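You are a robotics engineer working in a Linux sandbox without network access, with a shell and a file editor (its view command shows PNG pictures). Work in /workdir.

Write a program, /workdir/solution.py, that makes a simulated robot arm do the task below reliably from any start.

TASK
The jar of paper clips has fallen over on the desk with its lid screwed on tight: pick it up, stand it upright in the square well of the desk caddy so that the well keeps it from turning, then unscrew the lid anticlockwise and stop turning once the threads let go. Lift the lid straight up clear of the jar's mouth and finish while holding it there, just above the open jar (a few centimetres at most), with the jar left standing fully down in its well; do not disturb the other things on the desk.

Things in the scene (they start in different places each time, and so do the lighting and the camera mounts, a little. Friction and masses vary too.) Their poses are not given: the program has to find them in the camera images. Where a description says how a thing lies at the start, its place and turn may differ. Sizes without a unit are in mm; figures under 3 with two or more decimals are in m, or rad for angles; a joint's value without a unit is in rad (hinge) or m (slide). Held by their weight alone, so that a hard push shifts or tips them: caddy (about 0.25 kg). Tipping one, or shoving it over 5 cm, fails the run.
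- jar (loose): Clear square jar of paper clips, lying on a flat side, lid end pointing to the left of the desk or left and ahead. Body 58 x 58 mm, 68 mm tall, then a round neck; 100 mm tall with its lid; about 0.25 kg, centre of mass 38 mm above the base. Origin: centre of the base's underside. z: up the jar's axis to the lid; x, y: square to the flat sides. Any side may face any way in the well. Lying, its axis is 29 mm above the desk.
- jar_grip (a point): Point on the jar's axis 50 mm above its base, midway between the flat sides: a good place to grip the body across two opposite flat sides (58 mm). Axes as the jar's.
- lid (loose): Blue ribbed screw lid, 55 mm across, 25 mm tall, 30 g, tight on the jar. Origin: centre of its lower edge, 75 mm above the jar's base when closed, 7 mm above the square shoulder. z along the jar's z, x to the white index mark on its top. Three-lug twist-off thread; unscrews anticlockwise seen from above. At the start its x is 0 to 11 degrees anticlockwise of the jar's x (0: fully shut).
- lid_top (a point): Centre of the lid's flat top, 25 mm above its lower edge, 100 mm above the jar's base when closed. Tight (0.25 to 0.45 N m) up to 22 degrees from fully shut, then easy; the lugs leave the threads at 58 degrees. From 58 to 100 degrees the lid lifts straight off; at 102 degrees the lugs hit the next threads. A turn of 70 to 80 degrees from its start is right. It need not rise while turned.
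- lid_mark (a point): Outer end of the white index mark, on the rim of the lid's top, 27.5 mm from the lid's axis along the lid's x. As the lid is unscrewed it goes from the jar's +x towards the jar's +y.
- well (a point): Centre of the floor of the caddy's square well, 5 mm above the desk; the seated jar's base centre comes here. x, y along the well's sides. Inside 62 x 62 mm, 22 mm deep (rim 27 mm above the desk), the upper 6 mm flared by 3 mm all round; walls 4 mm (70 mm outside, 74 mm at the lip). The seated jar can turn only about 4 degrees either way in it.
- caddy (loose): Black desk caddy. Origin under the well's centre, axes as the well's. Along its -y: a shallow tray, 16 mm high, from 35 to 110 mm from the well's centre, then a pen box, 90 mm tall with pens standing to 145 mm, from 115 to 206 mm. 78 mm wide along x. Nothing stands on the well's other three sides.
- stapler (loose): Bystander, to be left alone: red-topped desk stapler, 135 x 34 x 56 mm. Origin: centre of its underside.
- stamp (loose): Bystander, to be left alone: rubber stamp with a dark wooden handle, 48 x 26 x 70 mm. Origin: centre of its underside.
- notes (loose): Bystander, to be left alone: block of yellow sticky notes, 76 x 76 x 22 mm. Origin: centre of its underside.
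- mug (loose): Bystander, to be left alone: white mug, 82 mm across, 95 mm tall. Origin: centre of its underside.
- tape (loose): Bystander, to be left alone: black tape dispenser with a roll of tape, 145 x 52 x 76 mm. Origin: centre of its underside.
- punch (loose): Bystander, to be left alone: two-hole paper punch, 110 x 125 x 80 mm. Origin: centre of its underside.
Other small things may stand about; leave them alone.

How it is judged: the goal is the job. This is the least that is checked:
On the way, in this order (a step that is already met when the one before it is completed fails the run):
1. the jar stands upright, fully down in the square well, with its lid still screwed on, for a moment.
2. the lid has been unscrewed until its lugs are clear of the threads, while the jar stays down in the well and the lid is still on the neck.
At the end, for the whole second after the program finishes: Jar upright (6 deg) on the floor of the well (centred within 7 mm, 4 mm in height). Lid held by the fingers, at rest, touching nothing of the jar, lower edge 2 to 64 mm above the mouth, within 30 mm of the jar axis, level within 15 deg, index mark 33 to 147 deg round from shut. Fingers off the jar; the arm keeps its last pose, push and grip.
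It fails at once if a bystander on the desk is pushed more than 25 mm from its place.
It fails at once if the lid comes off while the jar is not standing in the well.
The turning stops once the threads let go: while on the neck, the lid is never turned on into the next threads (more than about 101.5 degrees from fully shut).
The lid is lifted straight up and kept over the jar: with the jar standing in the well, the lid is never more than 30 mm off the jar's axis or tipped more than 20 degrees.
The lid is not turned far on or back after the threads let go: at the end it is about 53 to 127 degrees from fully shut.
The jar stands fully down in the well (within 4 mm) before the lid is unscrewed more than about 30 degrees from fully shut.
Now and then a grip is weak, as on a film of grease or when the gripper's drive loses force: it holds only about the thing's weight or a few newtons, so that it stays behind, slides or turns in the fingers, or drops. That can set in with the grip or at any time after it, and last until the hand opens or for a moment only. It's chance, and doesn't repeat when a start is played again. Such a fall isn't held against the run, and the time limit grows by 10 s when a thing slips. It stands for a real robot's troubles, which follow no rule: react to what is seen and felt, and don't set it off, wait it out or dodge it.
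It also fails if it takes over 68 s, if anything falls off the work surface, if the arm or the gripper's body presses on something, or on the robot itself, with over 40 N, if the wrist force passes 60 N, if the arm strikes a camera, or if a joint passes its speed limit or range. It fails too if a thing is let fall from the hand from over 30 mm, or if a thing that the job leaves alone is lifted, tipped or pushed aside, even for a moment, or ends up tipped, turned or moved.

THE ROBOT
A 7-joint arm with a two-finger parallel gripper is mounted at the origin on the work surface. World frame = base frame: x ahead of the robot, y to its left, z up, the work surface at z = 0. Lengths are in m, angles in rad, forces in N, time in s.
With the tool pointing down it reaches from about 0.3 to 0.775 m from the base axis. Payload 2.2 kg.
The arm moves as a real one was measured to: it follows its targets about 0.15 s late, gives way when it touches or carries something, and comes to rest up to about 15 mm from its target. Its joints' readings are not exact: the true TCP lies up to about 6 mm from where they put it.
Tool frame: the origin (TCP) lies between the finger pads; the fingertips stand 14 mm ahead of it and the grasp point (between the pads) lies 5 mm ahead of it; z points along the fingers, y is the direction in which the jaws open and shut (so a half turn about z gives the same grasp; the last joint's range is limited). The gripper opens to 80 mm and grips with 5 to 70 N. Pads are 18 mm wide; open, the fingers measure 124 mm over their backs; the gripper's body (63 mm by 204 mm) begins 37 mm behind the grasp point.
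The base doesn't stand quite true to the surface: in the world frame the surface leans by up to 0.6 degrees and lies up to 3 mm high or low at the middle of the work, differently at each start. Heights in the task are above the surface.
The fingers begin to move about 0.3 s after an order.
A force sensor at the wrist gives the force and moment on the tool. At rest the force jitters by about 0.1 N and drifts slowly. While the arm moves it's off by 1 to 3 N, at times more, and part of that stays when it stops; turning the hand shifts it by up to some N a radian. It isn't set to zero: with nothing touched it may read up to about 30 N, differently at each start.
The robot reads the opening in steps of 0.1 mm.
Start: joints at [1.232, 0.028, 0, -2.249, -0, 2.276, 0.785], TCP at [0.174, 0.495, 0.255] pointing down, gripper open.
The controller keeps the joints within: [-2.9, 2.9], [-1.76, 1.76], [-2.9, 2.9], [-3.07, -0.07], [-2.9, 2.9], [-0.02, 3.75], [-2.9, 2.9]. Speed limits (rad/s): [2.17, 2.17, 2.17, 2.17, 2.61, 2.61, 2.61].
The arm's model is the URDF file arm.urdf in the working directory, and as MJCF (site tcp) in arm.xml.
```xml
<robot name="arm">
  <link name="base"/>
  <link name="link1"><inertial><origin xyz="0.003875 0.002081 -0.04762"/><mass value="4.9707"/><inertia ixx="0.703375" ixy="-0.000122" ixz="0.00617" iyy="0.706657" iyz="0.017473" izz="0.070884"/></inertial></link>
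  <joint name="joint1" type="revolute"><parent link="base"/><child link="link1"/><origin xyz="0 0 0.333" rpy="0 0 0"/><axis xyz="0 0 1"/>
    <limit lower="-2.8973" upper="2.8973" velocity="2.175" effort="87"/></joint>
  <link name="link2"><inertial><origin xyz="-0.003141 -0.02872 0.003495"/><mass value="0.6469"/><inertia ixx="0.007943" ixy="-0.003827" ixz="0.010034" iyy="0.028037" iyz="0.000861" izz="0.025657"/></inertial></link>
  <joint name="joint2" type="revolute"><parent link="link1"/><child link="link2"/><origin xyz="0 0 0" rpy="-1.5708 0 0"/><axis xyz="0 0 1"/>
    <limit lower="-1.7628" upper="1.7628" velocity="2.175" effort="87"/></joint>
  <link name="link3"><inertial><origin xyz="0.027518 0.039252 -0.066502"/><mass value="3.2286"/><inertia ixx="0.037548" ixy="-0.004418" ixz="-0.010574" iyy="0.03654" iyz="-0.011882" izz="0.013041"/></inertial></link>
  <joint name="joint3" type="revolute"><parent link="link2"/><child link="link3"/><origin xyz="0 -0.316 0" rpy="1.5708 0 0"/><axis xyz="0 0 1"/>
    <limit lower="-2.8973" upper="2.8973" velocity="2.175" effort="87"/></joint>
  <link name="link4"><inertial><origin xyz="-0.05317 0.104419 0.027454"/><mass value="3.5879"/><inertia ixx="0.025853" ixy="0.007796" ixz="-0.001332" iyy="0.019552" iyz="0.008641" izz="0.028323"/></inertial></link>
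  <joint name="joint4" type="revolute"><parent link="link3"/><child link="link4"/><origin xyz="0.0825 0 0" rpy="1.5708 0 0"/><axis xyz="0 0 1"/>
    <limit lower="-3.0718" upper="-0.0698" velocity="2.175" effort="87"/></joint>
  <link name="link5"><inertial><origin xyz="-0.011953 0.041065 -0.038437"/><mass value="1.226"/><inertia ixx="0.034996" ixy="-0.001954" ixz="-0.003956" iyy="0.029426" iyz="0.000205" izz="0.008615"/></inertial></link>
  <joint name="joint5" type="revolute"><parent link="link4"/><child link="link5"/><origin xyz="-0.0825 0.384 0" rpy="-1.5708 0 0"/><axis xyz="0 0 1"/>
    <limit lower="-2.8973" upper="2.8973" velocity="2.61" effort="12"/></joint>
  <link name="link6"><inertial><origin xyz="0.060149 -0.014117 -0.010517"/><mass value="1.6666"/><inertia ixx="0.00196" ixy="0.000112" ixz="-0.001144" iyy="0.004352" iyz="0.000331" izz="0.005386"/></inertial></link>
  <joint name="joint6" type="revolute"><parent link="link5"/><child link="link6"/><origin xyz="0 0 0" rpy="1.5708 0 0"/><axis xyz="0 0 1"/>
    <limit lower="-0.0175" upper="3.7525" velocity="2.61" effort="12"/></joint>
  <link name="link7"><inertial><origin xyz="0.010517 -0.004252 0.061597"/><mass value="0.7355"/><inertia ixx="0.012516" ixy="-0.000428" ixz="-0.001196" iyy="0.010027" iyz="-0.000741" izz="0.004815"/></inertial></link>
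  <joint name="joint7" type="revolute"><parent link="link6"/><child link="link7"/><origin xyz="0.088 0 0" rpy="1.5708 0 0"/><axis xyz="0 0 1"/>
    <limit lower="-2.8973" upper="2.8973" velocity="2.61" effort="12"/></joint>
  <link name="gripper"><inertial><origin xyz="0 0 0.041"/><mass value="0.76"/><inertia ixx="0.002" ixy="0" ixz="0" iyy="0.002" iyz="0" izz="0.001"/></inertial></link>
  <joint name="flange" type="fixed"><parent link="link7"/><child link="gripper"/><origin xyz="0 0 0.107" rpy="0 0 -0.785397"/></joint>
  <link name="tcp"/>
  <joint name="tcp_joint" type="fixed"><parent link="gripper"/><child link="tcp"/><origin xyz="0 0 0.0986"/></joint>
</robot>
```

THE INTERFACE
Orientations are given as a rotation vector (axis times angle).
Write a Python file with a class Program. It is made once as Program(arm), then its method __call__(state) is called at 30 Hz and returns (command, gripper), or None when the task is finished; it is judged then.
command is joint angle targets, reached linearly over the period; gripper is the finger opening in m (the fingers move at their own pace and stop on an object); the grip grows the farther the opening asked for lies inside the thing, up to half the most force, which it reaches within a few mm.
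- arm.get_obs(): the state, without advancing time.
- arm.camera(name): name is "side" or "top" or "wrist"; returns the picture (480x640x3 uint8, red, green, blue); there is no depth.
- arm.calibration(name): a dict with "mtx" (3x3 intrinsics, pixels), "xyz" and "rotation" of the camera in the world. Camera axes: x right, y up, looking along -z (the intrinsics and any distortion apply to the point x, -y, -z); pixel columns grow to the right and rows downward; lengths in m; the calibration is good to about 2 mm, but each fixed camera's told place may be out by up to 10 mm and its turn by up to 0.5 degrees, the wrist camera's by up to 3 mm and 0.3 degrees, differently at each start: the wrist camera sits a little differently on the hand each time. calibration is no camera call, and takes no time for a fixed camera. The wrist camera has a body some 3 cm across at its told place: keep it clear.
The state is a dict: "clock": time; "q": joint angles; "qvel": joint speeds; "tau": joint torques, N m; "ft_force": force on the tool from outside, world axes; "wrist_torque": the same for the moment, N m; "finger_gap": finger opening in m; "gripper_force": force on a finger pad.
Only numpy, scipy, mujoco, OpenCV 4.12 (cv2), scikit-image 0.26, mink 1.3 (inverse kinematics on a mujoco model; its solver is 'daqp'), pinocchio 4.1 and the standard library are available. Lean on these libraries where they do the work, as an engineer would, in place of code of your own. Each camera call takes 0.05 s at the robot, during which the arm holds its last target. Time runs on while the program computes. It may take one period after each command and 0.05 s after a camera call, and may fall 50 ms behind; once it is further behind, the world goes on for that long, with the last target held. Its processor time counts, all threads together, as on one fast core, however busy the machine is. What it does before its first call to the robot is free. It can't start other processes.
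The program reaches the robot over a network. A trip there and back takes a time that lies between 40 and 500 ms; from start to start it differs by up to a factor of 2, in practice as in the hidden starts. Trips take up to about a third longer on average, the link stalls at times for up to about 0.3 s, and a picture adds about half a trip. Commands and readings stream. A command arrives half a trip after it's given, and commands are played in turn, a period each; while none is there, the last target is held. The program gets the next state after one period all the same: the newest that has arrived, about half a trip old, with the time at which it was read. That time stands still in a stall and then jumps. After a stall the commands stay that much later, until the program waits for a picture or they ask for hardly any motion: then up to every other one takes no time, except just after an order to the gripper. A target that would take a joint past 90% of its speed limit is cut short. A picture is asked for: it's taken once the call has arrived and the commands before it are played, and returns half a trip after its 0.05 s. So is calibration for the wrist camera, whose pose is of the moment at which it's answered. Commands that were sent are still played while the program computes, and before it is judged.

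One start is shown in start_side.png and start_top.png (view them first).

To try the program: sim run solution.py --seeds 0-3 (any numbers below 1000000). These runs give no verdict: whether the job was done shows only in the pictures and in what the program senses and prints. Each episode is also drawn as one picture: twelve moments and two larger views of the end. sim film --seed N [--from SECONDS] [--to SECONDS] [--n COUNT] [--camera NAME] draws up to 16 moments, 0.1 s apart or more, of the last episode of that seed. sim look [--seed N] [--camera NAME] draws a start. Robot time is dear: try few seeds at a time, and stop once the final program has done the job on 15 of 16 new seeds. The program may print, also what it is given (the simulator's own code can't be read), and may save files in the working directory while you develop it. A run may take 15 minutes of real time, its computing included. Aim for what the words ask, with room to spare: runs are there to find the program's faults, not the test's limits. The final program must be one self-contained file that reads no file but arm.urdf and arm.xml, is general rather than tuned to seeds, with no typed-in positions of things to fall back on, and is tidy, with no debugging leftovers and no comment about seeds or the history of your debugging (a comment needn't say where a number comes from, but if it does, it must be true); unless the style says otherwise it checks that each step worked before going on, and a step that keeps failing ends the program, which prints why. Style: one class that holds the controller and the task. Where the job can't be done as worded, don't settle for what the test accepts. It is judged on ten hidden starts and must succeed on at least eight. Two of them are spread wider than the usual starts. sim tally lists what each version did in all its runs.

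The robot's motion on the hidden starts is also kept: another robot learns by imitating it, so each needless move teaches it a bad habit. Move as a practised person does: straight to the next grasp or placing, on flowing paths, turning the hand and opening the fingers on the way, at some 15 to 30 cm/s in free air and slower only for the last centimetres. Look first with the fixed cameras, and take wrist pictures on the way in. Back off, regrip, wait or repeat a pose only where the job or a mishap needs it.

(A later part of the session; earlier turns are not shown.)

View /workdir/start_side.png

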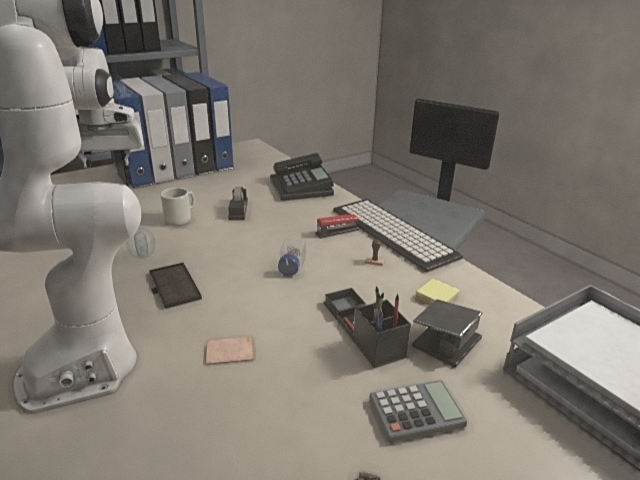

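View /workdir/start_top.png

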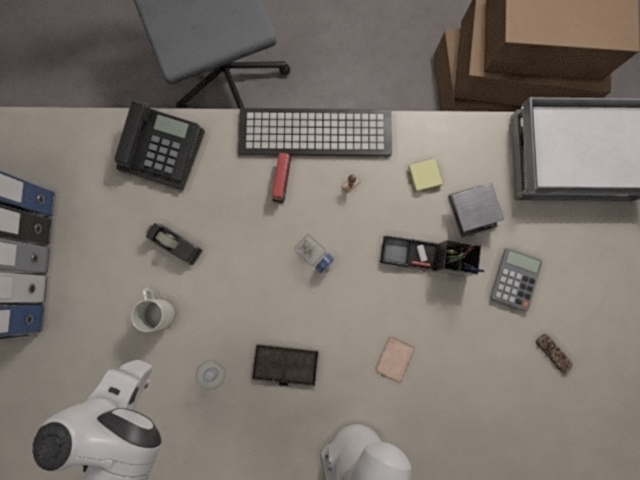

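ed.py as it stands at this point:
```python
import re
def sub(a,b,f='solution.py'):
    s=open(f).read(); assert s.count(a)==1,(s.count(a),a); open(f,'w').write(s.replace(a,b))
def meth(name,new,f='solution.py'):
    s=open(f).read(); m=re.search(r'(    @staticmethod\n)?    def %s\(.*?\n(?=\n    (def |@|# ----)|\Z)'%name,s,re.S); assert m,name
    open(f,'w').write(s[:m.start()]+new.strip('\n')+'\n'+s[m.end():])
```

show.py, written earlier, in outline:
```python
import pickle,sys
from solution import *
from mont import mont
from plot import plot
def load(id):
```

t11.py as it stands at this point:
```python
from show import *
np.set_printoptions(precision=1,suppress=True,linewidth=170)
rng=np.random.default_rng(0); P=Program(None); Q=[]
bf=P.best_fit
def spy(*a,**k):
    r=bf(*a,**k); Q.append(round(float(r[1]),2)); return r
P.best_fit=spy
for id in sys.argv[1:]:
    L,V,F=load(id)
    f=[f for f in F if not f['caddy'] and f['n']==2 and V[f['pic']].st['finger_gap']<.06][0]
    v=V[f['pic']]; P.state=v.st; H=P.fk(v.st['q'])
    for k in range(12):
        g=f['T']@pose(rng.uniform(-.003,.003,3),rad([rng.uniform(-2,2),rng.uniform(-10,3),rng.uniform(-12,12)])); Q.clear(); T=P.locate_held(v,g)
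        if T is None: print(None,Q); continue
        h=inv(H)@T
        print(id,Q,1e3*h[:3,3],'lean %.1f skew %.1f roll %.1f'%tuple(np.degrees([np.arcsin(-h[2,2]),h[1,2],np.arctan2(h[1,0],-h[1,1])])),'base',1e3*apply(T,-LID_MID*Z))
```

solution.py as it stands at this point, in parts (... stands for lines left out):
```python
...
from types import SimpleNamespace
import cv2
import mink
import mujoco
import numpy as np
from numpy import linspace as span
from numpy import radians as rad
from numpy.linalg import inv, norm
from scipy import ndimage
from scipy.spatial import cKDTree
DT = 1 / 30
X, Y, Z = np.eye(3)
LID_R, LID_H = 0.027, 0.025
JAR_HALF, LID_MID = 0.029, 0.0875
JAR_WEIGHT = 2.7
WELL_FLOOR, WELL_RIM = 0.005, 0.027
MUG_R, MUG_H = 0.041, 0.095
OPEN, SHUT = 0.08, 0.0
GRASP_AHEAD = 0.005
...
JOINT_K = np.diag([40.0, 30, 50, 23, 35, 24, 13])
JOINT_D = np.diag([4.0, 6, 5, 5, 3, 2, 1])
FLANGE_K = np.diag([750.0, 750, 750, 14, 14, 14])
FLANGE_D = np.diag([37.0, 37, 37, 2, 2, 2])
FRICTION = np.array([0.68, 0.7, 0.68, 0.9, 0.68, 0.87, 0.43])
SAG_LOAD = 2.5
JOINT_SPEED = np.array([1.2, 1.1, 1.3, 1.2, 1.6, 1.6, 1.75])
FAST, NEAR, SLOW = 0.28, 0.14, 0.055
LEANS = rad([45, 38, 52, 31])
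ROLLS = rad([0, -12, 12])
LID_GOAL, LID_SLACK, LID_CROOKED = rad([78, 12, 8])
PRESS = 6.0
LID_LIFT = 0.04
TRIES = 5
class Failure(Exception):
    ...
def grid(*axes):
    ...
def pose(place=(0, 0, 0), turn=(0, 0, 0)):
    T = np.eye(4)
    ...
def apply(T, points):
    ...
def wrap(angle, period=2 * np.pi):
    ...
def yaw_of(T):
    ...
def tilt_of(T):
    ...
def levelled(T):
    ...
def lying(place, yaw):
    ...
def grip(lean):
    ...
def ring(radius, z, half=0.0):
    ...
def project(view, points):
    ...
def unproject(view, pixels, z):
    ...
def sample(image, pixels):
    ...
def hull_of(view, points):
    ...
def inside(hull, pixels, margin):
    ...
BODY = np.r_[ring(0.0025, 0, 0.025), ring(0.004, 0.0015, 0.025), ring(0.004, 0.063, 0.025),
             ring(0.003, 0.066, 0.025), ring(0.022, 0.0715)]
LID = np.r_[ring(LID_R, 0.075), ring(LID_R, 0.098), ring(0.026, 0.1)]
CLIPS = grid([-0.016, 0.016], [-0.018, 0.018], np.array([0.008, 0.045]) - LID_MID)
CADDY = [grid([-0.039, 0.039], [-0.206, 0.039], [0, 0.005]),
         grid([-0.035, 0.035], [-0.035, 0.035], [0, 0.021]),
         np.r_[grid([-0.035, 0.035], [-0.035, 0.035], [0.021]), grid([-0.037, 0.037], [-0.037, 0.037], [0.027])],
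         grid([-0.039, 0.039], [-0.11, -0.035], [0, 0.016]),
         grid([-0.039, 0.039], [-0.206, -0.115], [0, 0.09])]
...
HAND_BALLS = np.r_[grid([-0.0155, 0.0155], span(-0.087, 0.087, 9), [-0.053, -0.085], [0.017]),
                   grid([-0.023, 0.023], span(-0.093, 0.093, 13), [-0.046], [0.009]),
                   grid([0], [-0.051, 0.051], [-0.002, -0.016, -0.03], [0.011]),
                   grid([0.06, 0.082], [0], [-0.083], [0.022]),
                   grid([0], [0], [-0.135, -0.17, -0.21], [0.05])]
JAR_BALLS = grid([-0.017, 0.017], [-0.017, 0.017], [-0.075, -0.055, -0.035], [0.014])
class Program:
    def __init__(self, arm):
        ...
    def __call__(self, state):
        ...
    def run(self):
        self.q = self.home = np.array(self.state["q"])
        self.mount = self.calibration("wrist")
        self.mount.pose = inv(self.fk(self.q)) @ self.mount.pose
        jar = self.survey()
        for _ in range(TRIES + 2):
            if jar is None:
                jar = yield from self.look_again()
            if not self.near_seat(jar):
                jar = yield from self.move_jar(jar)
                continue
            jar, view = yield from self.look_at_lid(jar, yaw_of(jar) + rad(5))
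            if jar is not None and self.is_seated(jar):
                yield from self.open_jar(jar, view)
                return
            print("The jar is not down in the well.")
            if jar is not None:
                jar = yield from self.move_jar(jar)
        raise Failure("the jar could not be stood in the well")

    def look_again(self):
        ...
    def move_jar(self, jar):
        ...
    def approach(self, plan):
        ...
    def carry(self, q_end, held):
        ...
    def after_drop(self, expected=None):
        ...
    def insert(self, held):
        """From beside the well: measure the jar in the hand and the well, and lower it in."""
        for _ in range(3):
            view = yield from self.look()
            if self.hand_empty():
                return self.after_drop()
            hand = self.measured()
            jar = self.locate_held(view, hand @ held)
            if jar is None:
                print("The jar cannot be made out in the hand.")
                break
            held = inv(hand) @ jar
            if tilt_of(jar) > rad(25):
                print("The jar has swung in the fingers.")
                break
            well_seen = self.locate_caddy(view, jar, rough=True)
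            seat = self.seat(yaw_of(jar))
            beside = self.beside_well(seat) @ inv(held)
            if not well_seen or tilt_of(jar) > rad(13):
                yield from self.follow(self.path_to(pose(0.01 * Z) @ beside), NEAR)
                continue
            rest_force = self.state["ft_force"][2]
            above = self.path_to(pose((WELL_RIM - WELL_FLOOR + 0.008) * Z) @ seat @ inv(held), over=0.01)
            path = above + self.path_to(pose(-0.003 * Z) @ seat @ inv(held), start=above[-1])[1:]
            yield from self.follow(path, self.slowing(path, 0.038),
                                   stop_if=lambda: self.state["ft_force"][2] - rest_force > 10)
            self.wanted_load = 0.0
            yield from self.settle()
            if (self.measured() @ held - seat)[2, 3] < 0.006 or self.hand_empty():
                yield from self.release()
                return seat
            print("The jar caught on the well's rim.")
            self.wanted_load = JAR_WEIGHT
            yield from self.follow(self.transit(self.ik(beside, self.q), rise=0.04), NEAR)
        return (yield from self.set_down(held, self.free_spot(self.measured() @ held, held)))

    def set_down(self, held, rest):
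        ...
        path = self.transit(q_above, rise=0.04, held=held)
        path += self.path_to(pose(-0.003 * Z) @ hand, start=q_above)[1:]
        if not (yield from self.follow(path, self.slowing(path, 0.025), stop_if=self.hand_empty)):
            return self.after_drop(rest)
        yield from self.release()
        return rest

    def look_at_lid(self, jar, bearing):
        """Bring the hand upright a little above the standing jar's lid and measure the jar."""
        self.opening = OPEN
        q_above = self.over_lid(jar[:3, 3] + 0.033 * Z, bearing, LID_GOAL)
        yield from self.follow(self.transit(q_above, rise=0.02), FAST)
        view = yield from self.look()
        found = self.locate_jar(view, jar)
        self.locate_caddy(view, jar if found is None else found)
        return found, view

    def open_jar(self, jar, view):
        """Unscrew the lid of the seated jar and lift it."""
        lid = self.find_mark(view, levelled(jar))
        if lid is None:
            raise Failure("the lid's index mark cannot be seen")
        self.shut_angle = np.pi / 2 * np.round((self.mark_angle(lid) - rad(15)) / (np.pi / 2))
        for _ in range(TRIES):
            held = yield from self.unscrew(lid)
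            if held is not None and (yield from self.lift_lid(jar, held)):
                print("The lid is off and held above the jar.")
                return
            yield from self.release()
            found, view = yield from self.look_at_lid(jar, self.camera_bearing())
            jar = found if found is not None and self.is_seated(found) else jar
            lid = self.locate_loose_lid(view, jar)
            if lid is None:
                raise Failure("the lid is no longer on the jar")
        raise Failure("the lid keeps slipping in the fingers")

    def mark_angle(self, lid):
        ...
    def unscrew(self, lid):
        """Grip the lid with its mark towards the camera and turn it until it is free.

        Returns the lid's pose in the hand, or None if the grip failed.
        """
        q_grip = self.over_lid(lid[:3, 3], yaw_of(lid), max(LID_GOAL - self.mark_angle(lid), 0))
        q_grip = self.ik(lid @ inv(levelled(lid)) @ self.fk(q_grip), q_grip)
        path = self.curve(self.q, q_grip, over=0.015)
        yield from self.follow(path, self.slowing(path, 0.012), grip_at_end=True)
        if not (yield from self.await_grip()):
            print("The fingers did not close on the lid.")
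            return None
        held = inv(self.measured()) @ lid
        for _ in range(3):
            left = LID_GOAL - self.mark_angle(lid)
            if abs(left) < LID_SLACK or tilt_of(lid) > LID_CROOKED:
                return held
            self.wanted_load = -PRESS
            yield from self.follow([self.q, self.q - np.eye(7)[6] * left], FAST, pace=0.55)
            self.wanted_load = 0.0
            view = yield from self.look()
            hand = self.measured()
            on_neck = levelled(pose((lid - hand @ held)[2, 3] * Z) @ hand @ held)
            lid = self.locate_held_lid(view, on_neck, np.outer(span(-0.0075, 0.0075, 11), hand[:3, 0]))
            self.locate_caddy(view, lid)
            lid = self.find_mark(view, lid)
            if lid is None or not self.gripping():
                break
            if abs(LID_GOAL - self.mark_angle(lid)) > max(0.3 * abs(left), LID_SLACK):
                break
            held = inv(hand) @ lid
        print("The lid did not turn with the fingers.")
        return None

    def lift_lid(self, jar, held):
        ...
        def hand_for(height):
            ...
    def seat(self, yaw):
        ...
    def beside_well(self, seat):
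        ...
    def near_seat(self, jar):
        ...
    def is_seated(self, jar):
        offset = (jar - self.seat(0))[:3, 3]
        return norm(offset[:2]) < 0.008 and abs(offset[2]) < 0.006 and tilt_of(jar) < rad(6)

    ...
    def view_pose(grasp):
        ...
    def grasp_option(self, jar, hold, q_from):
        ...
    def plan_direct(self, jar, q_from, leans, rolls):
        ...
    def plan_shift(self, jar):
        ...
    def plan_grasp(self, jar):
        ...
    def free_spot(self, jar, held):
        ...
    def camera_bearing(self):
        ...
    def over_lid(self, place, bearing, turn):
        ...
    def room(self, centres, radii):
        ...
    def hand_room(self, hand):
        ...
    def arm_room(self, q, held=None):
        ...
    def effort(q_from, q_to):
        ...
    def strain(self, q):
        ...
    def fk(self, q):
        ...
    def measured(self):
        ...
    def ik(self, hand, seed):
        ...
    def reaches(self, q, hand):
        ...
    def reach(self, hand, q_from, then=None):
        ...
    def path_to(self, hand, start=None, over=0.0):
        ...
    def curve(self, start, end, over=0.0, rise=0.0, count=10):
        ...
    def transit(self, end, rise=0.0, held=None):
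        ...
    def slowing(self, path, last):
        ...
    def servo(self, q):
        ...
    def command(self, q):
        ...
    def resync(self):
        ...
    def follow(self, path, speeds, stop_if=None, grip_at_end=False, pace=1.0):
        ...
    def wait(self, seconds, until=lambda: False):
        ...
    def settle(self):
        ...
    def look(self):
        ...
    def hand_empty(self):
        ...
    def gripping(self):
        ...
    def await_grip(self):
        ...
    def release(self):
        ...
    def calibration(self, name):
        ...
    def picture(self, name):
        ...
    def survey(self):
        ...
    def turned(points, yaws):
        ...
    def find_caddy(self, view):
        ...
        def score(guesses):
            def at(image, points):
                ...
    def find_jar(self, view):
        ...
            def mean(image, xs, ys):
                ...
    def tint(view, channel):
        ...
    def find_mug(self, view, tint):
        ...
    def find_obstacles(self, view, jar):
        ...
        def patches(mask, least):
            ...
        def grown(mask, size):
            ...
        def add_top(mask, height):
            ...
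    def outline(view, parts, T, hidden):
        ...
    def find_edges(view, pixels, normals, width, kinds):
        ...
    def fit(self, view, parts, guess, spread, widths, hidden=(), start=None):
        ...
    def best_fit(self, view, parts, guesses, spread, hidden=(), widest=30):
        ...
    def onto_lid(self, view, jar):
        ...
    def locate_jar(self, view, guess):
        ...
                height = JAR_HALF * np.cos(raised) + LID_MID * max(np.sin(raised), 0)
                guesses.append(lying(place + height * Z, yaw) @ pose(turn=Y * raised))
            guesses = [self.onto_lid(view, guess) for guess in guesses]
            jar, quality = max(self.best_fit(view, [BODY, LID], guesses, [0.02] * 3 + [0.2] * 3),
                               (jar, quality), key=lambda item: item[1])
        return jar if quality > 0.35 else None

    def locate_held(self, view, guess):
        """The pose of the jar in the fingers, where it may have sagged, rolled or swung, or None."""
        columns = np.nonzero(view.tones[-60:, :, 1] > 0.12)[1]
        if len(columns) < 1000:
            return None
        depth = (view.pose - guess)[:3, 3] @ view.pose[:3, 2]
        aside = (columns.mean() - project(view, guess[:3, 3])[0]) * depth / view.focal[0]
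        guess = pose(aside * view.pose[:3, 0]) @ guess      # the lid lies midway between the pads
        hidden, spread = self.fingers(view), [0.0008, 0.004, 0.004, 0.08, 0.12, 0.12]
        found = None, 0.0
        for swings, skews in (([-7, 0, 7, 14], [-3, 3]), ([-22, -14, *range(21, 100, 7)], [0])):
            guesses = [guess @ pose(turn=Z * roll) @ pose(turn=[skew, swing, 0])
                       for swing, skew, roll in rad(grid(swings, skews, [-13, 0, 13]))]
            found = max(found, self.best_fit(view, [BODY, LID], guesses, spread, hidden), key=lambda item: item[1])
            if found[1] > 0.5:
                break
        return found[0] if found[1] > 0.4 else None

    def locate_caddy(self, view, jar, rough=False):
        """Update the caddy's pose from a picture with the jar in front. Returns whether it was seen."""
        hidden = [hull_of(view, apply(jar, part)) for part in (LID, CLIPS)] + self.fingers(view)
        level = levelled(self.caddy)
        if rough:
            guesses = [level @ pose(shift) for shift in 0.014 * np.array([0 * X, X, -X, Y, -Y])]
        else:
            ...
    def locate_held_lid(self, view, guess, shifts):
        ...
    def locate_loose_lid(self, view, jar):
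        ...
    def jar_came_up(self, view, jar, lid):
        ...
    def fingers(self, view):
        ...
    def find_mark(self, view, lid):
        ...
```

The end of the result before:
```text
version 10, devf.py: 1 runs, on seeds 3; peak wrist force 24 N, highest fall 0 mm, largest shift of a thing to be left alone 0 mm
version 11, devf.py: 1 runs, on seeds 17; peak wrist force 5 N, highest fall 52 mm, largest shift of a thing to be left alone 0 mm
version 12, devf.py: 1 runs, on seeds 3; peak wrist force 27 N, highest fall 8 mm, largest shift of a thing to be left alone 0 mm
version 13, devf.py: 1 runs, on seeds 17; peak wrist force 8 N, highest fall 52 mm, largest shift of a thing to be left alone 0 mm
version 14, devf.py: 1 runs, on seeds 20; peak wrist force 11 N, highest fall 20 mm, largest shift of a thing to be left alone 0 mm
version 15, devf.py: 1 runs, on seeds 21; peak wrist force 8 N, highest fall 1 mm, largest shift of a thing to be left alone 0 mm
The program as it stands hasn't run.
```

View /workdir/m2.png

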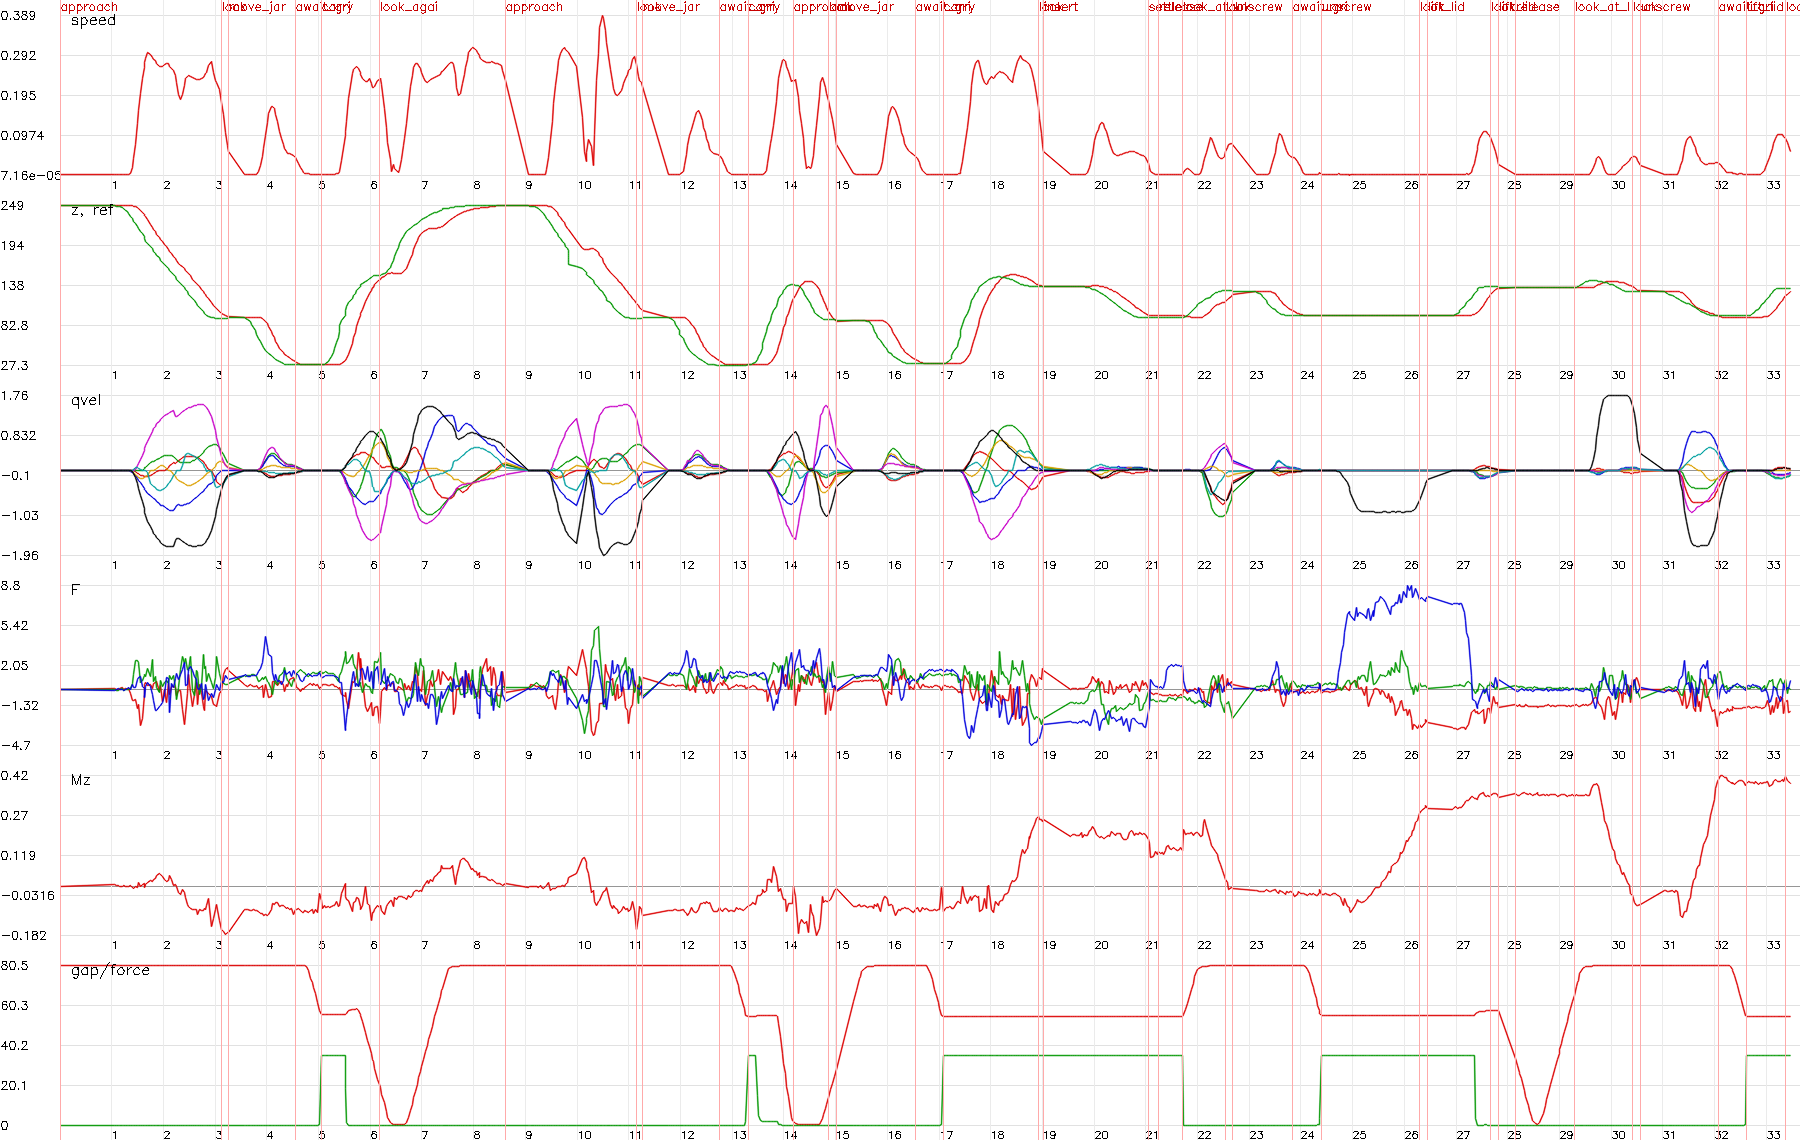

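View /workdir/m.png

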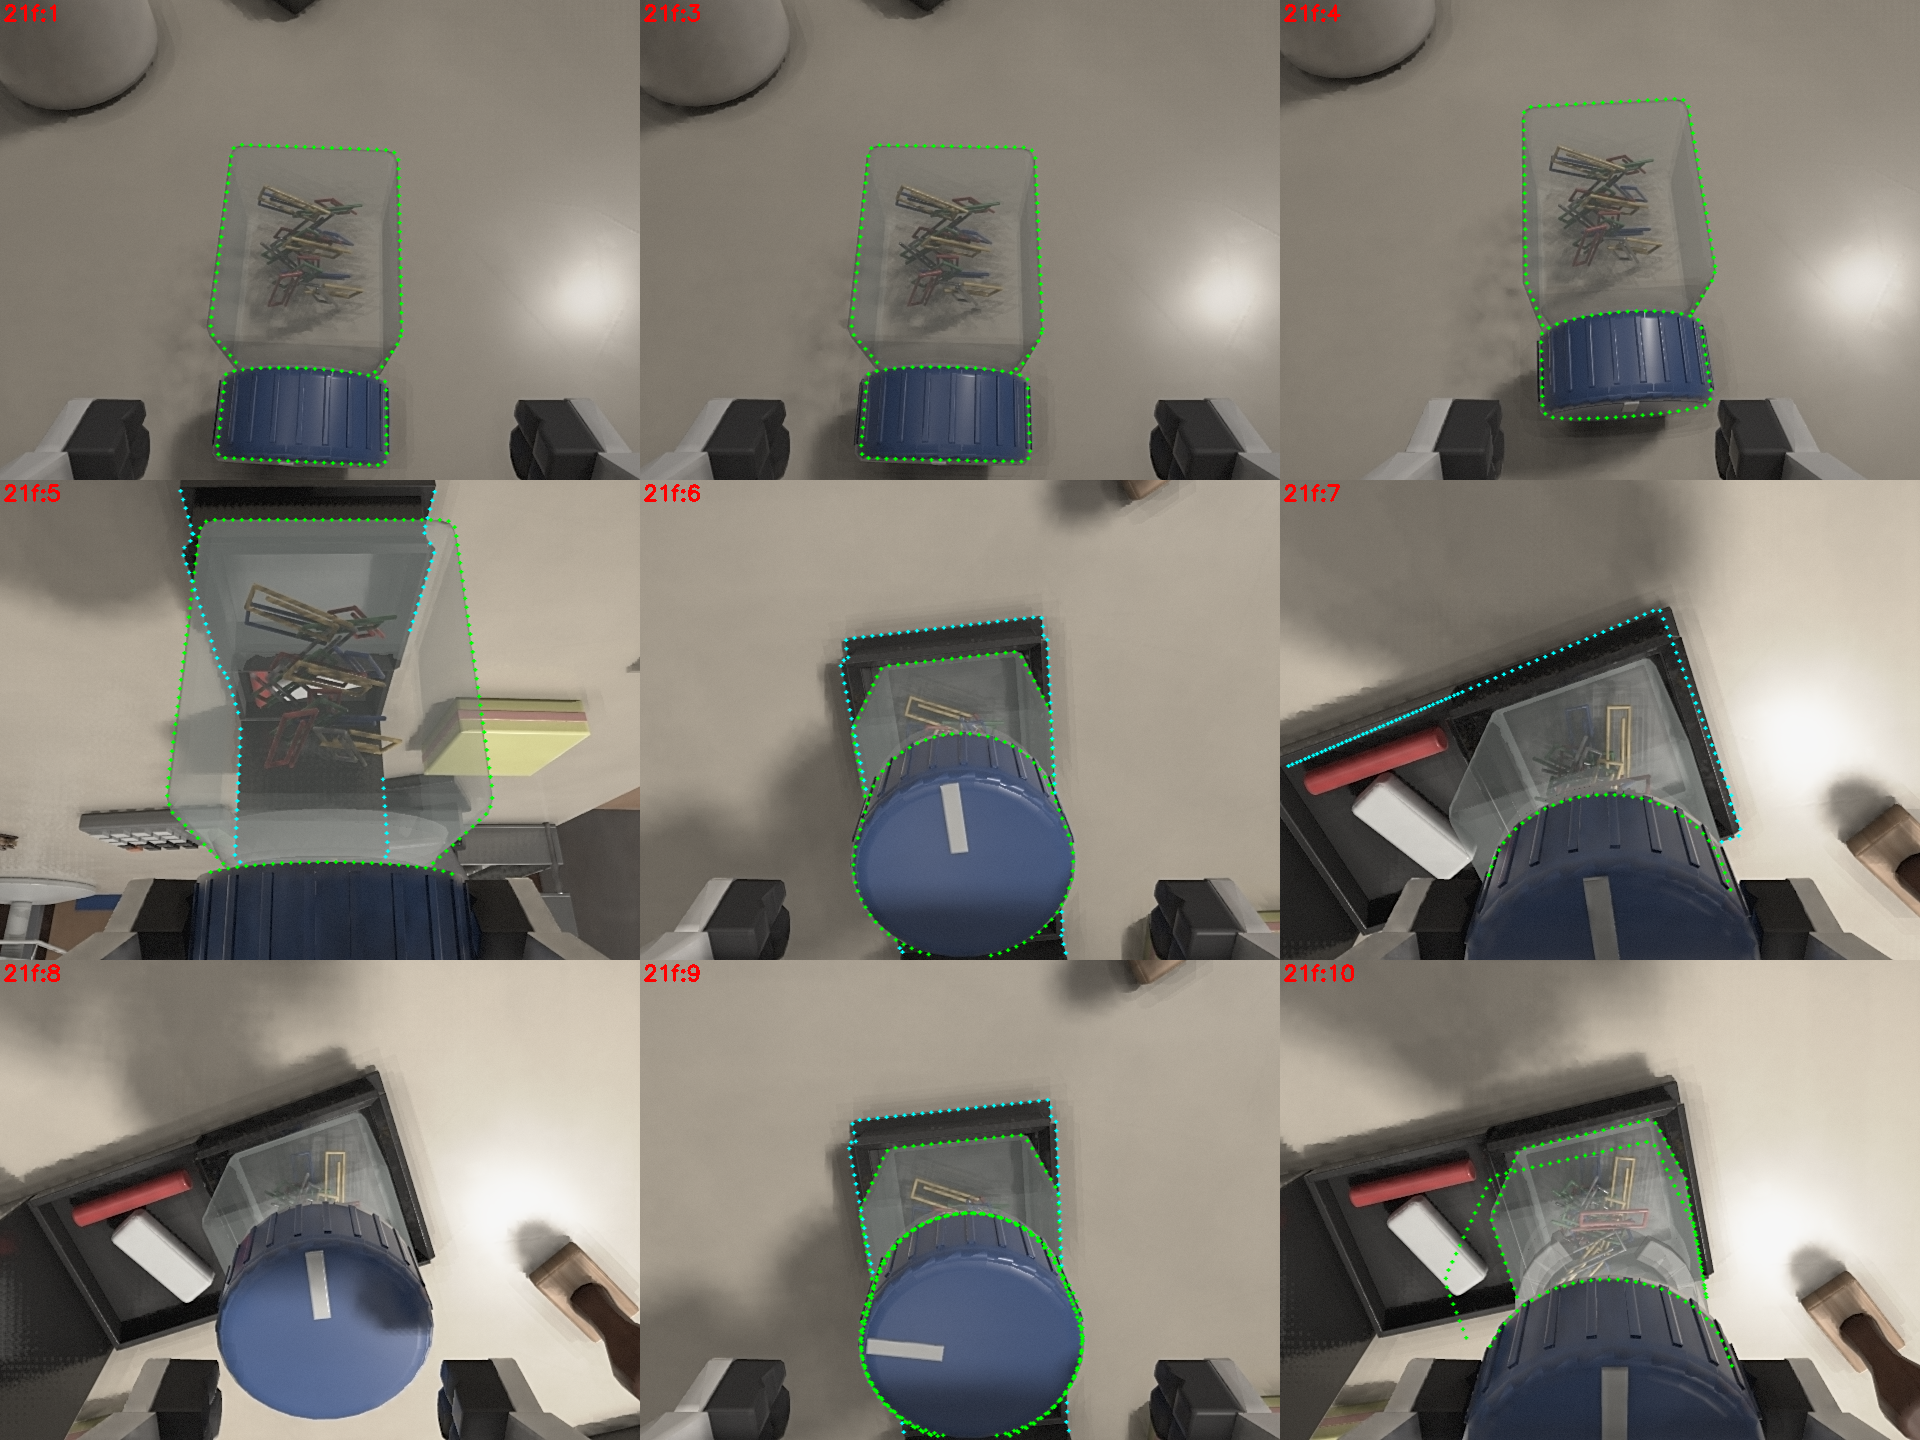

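```bash
cd /workdir && python - <<'E'
from ed import *
sub("abs(offset[2]) < 0.006 and","abs(offset[2]) < 0.009 and")
sub('''    def look_at_lid(self, jar, bearing):
''','''    def look_at_lid(self, jar, bearing, turn):
''')
sub("0.033 * Z, bearing, LID_GOAL)","0.033 * Z, bearing, turn)")
sub("yaw_of(jar) + rad(5))","yaw_of(jar) + rad(5), LID_GOAL)")
sub("self.look_at_lid(jar, self.camera_bearing())","self.look_at_lid(jar, self.camera_bearing(), 0)")
meth('locate_held','''
    def locate_held(self, view, guess):
        """The pose of the jar in the fingers, where it may have sagged, rolled or swung, and its fit."""
        columns = np.nonzero(view.tones[-60:, :, 1] > 0.12)[1]
        if len(columns) > 1000:       # the lid lies midway between the pads
            depth = (view.pose - guess)[:3, 3] @ view.pose[:3, 2]
            aside = (columns.mean() - project(view, guess[:3, 3])[0]) * depth / view.focal[0]
            guess = pose(aside * view.pose[:3, 0]) @ guess
        hidden, spread = self.fingers(view), [0.0008, 0.004, 0.004, 0.08, 0.12, 0.12]
        found = guess, 0.0
        for swings, skews in (([-7, 0, 7, 14], [-3, 3]), ([-15, 21, 28, 35, 42], [-10, 0, 10])):
            guesses = [guess @ pose(turn=Z * roll) @ pose(turn=[skew, swing, 0])
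                       for swing, skew, roll in rad(grid(swings, skews, [-13, 0, 13]))]
            found = max(found, self.best_fit(view, [BODY, LID], guesses, spread, hidden), key=lambda item: item[1])
            if found[1] > 0.5:
                break
        if found[1] < 0.3:            # swung further still, the body is hidden behind the lid
            return guess @ pose(turn=Y * rad(60)), 0.0
        return found
''')
sub("""            jar = self.locate_held(view, hand @ held)
            if jar is None:
                print("The jar cannot be made out in the hand.")
                break
            held = inv(hand) @ jar
            if tilt_of(jar) > rad(25):
                print("The jar has swung in the fingers.")
                break
""","""            jar, quality = self.locate_held(view, hand @ held)
            held = inv(hand) @ jar
            if quality < 0.4 or tilt_of(jar) > rad(25):
                print("The jar has swung in the fingers, or cannot be made out.")
                break
""")
E
cat > t14.py <<'E'
from show import *
np.set_printoptions(precision=1,suppress=True,linewidth=170)
P=Program(None); L,V,F=load('20f'); v=V[2]; P.state=v.st; H=P.fk(v.st['q'])
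for g in (H@inv(grip(rad(45))),):
    T,q=P.locate_held(v,g); h=inv(H)@T
    print(q,np.degrees(tilt_of(T)),'lean %.1f skew %.1f roll %.1f'%tuple(np.degrees([np.arctan2(-h[2,2],-h[0,2]),h[1,2],np.arctan2(h[1,0],-h[1,1])])))
    g2=g@pose(turn=Y*rad(60)); print('hang?', (inv(H)@g2)[:3,2], (inv(H)@g)[:3,2])
im=v.image[...,::-1].copy(); draw(im,v,[BODY,LID],T); cv2.imwrite('m.png',im)
E
python t14.py; sed -n 172,365p solution.py
```

View /workdir/m.png

```text
0.39509184796653435 45.40921059851056 lean 90.2 skew 4.6 roll -13.4
hang? [ 0.3  0.  -1. ] [-0.7  0.  -0.7]
            return self.command(next(self.script)), self.opening
        except StopIteration:
            return None
        except Failure as reason:
            print(f"Stopped: {reason}")
            return None

    # ---- The task ----

    def run(self):
        self.q = self.home = np.array(self.state["q"])
        self.mount = self.calibration("wrist")
        self.mount.pose = inv(self.fk(self.q)) @ self.mount.pose
        jar = self.survey()
        for _ in range(TRIES + 2):
            if jar is None:
                jar = yield from self.look_again()
            if not self.near_seat(jar):
                jar = yield from self.move_jar(jar)
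                continue
            jar, view = yield from self.look_at_lid(jar, yaw_of(jar) + rad(5), LID_GOAL)
            if jar is not None and self.is_seated(jar):
                yield from self.open_jar(jar, view)
                return
            print("The jar is not down in the well.")
            if jar is not None:
                jar = yield from self.move_jar(jar)
        raise Failure("the jar could not be stood in the well")

    def look_again(self):
        """Clear the top camera's view and find the jar afresh."""
        self.opening = OPEN
        yield from self.follow(self.transit(self.home, rise=0.1), FAST)
        return self.survey()

    def move_jar(self, jar):
        """One go at bringing the jar into the well. Returns where it should now be, if known."""
        plan = self.plan_grasp(jar)
        jar = yield from self.approach(plan)
        if jar is None:
            print("The jar is not where it was expected.")
            return None
        moved = inv(plan.jar) @ jar
        if norm(moved[:3, 3]) > 0.035 or np.trace(moved[:3, :3]) < 1 + 2 * np.cos(rad(20)):
            return jar
        yield from self.wait(1.0, lambda: self.state["finger_gap"] > 0.075)
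        path = self.path_to(jar @ plan.grip, over=0.03)
        yield from self.follow(path, self.slowing(path, 0.015), grip_at_end=True)
        if not (yield from self.await_grip()):
            print("The fingers did not close on the jar.")
            yield from self.release()
            return jar
        held = inv(self.measured()) @ jar
        if plan.rest is not None:
            return (yield from self.set_down(held, plan.rest))
        if not (yield from self.carry(plan.q_place, held)):
            return self.after_drop(jar)
        return (yield from self.insert(held))

    def approach(self, plan):
        """Go to just short of the grasp and measure the jar from there."""
        self.opening = OPEN
        yield from self.follow(self.transit(plan.q_view), FAST)
        return self.locate_jar((yield from self.look()), plan.jar)

    def carry(self, q_end, held):
        self.wanted_load = JAR_WEIGHT
        path = self.transit(q_end, rise=0.15, held=held)
        return (yield from self.follow(path, FAST, stop_if=self.hand_empty))

    def after_drop(self, expected=None):
        """The jar has left the fingers. Returns the pose expected for it, if that is where it left them."""
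        print("The jar slipped out of the fingers.")
        self.opening, self.wanted_load = OPEN, 0.0
        near = expected is not None and norm((self.fk(self.q_last_held) - expected)[:3, 3]) < 0.04
        return expected if near else None

    def insert(self, held):
        """From beside the well: measure the jar in the hand and the well, and lower it in."""
        for _ in range(3):
            view = yield from self.look()
            if self.hand_empty():
                return self.after_drop()
            hand = self.measured()
            jar, quality = self.locate_held(view, hand @ held)
            held = inv(hand) @ jar
            if quality < 0.4 or tilt_of(jar) > rad(25):
                print("The jar has swung in the fingers, or cannot be made out.")
                break
            well_seen = self.locate_caddy(view, jar, rough=True)
            seat = self.seat(yaw_of(jar))
            beside = self.beside_well(seat) @ inv(held)
            if not well_seen or tilt_of(jar) > rad(13):
                yield from self.follow(self.path_to(pose(0.01 * Z) @ beside), NEAR)
                continue
            rest_force = self.state["ft_force"][2]
            above = self.path_to(pose((WELL_RIM - WELL_FLOOR + 0.008) * Z) @ seat @ inv(held), over=0.01)
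            path = above + self.path_to(pose(-0.003 * Z) @ seat @ inv(held), start=above[-1])[1:]
            yield from self.follow(path, self.slowing(path, 0.038),
                                   stop_if=lambda: self.state["ft_force"][2] - rest_force > 10)
            self.wanted_load = 0.0
            yield from self.settle()
            if (self.measured() @ held - seat)[2, 3] < 0.006 or self.hand_empty():
                yield from self.release()
                return seat
            print("The jar caught on the well's rim.")
            self.wanted_load = JAR_WEIGHT
            yield from self.follow(self.transit(self.ik(beside, self.q), rise=0.04), NEAR)
        return (yield from self.set_down(held, self.free_spot(self.measured() @ held, held)))

    def set_down(self, held, rest):
        """Put the jar on the desk, to be taken again with a better grasp."""
        hand = rest @ inv(held)
        q_above = self.reach(pose(0.025 * Z) @ hand, self.q)
        if q_above is None:
            raise Failure("the arm cannot reach a place to put the jar down")
        self.wanted_load = JAR_WEIGHT
        path = self.transit(q_above, rise=0.04, held=held)
        path += self.path_to(pose(-0.003 * Z) @ hand, start=q_above)[1:]
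        if not (yield from self.follow(path, self.slowing(path, 0.025), stop_if=self.hand_empty)):
            return self.after_drop(rest)
        yield from self.release()
        return rest

    def look_at_lid(self, jar, bearing, turn):
        """Bring the hand upright a little above the standing jar's lid and measure the jar."""
        self.opening = OPEN
        q_above = self.over_lid(jar[:3, 3] + 0.033 * Z, bearing, turn)
        yield from self.follow(self.transit(q_above, rise=0.02), FAST)
        view = yield from self.look()
        found = self.locate_jar(view, jar)
        self.locate_caddy(view, jar if found is None else found)
        return found, view

    def open_jar(self, jar, view):
        """Unscrew the lid of the seated jar and lift it."""
        lid = self.find_mark(view, levelled(jar))
        if lid is None:
            raise Failure("the lid's index mark cannot be seen")
        self.shut_angle = np.pi / 2 * np.round((self.mark_angle(lid) - rad(15)) / (np.pi / 2))
        for _ in range(TRIES):
            held = yield from self.unscrew(lid)
            if held is not None and (yield from self.lift_lid(jar, held)):
                print("The lid is off and held above the jar.")
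                return
            yield from self.release()
            found, view = yield from self.look_at_lid(jar, self.camera_bearing(), 0)
            jar = found if found is not None and self.is_seated(found) else jar
            lid = self.locate_loose_lid(view, jar)
            if lid is None:
                raise Failure("the lid is no longer on the jar")
        raise Failure("the lid keeps slipping in the fingers")

    def mark_angle(self, lid):
        """How far the lid's mark has come from fully shut, with the jar square in the well."""
        return wrap(yaw_of(lid) - yaw_of(self.caddy) - self.shut_angle)

    def unscrew(self, lid):
        """Grip the lid with its mark towards the camera and turn it until it is free.

        Returns the lid's pose in the hand, or None if the grip failed.
        """
        q_grip = self.over_lid(lid[:3, 3], yaw_of(lid), max(LID_GOAL - self.mark_angle(lid), 0))
        q_grip = self.ik(lid @ inv(levelled(lid)) @ self.fk(q_grip), q_grip)
        path = self.curve(self.q, q_grip, over=0.015)
        yield from self.follow(path, self.slowing(path, 0.012), grip_at_end=True)
        if not (yield from self.await_grip()):
            print("The fingers did not close on the lid.")
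            return None
        held = inv(self.measured()) @ lid
        for _ in range(3):
            left = LID_GOAL - self.mark_angle(lid)
            if abs(left) < LID_SLACK or tilt_of(lid) > LID_CROOKED:
                return held
            self.wanted_load = -PRESS
            yield from self.follow([self.q, self.q - np.eye(7)[6] * left], FAST, pace=0.55)
            self.wanted_load = 0.0
            view = yield from self.look()
            hand = self.measured()
            on_neck = levelled(pose((lid - hand @ held)[2, 3] * Z) @ hand @ held)
            lid = self.locate_held_lid(view, on_neck, np.outer(span(-0.0075, 0.0075, 11), hand[:3, 0]))
            self.locate_caddy(view, lid)
            lid = self.find_mark(view, lid)
            if lid is None or not self.gripping():
                break
            if abs(LID_GOAL - self.mark_angle(lid)) > max(0.3 * abs(left), LID_SLACK):
                break
            held = inv(hand) @ lid
        print("The lid did not turn with the fingers.")
        return None

    def lift_lid(self, jar, held):
        """Raise the lid straight up and check that it came, firmly held, and that the jar did not."""
        def hand_for(height):
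```

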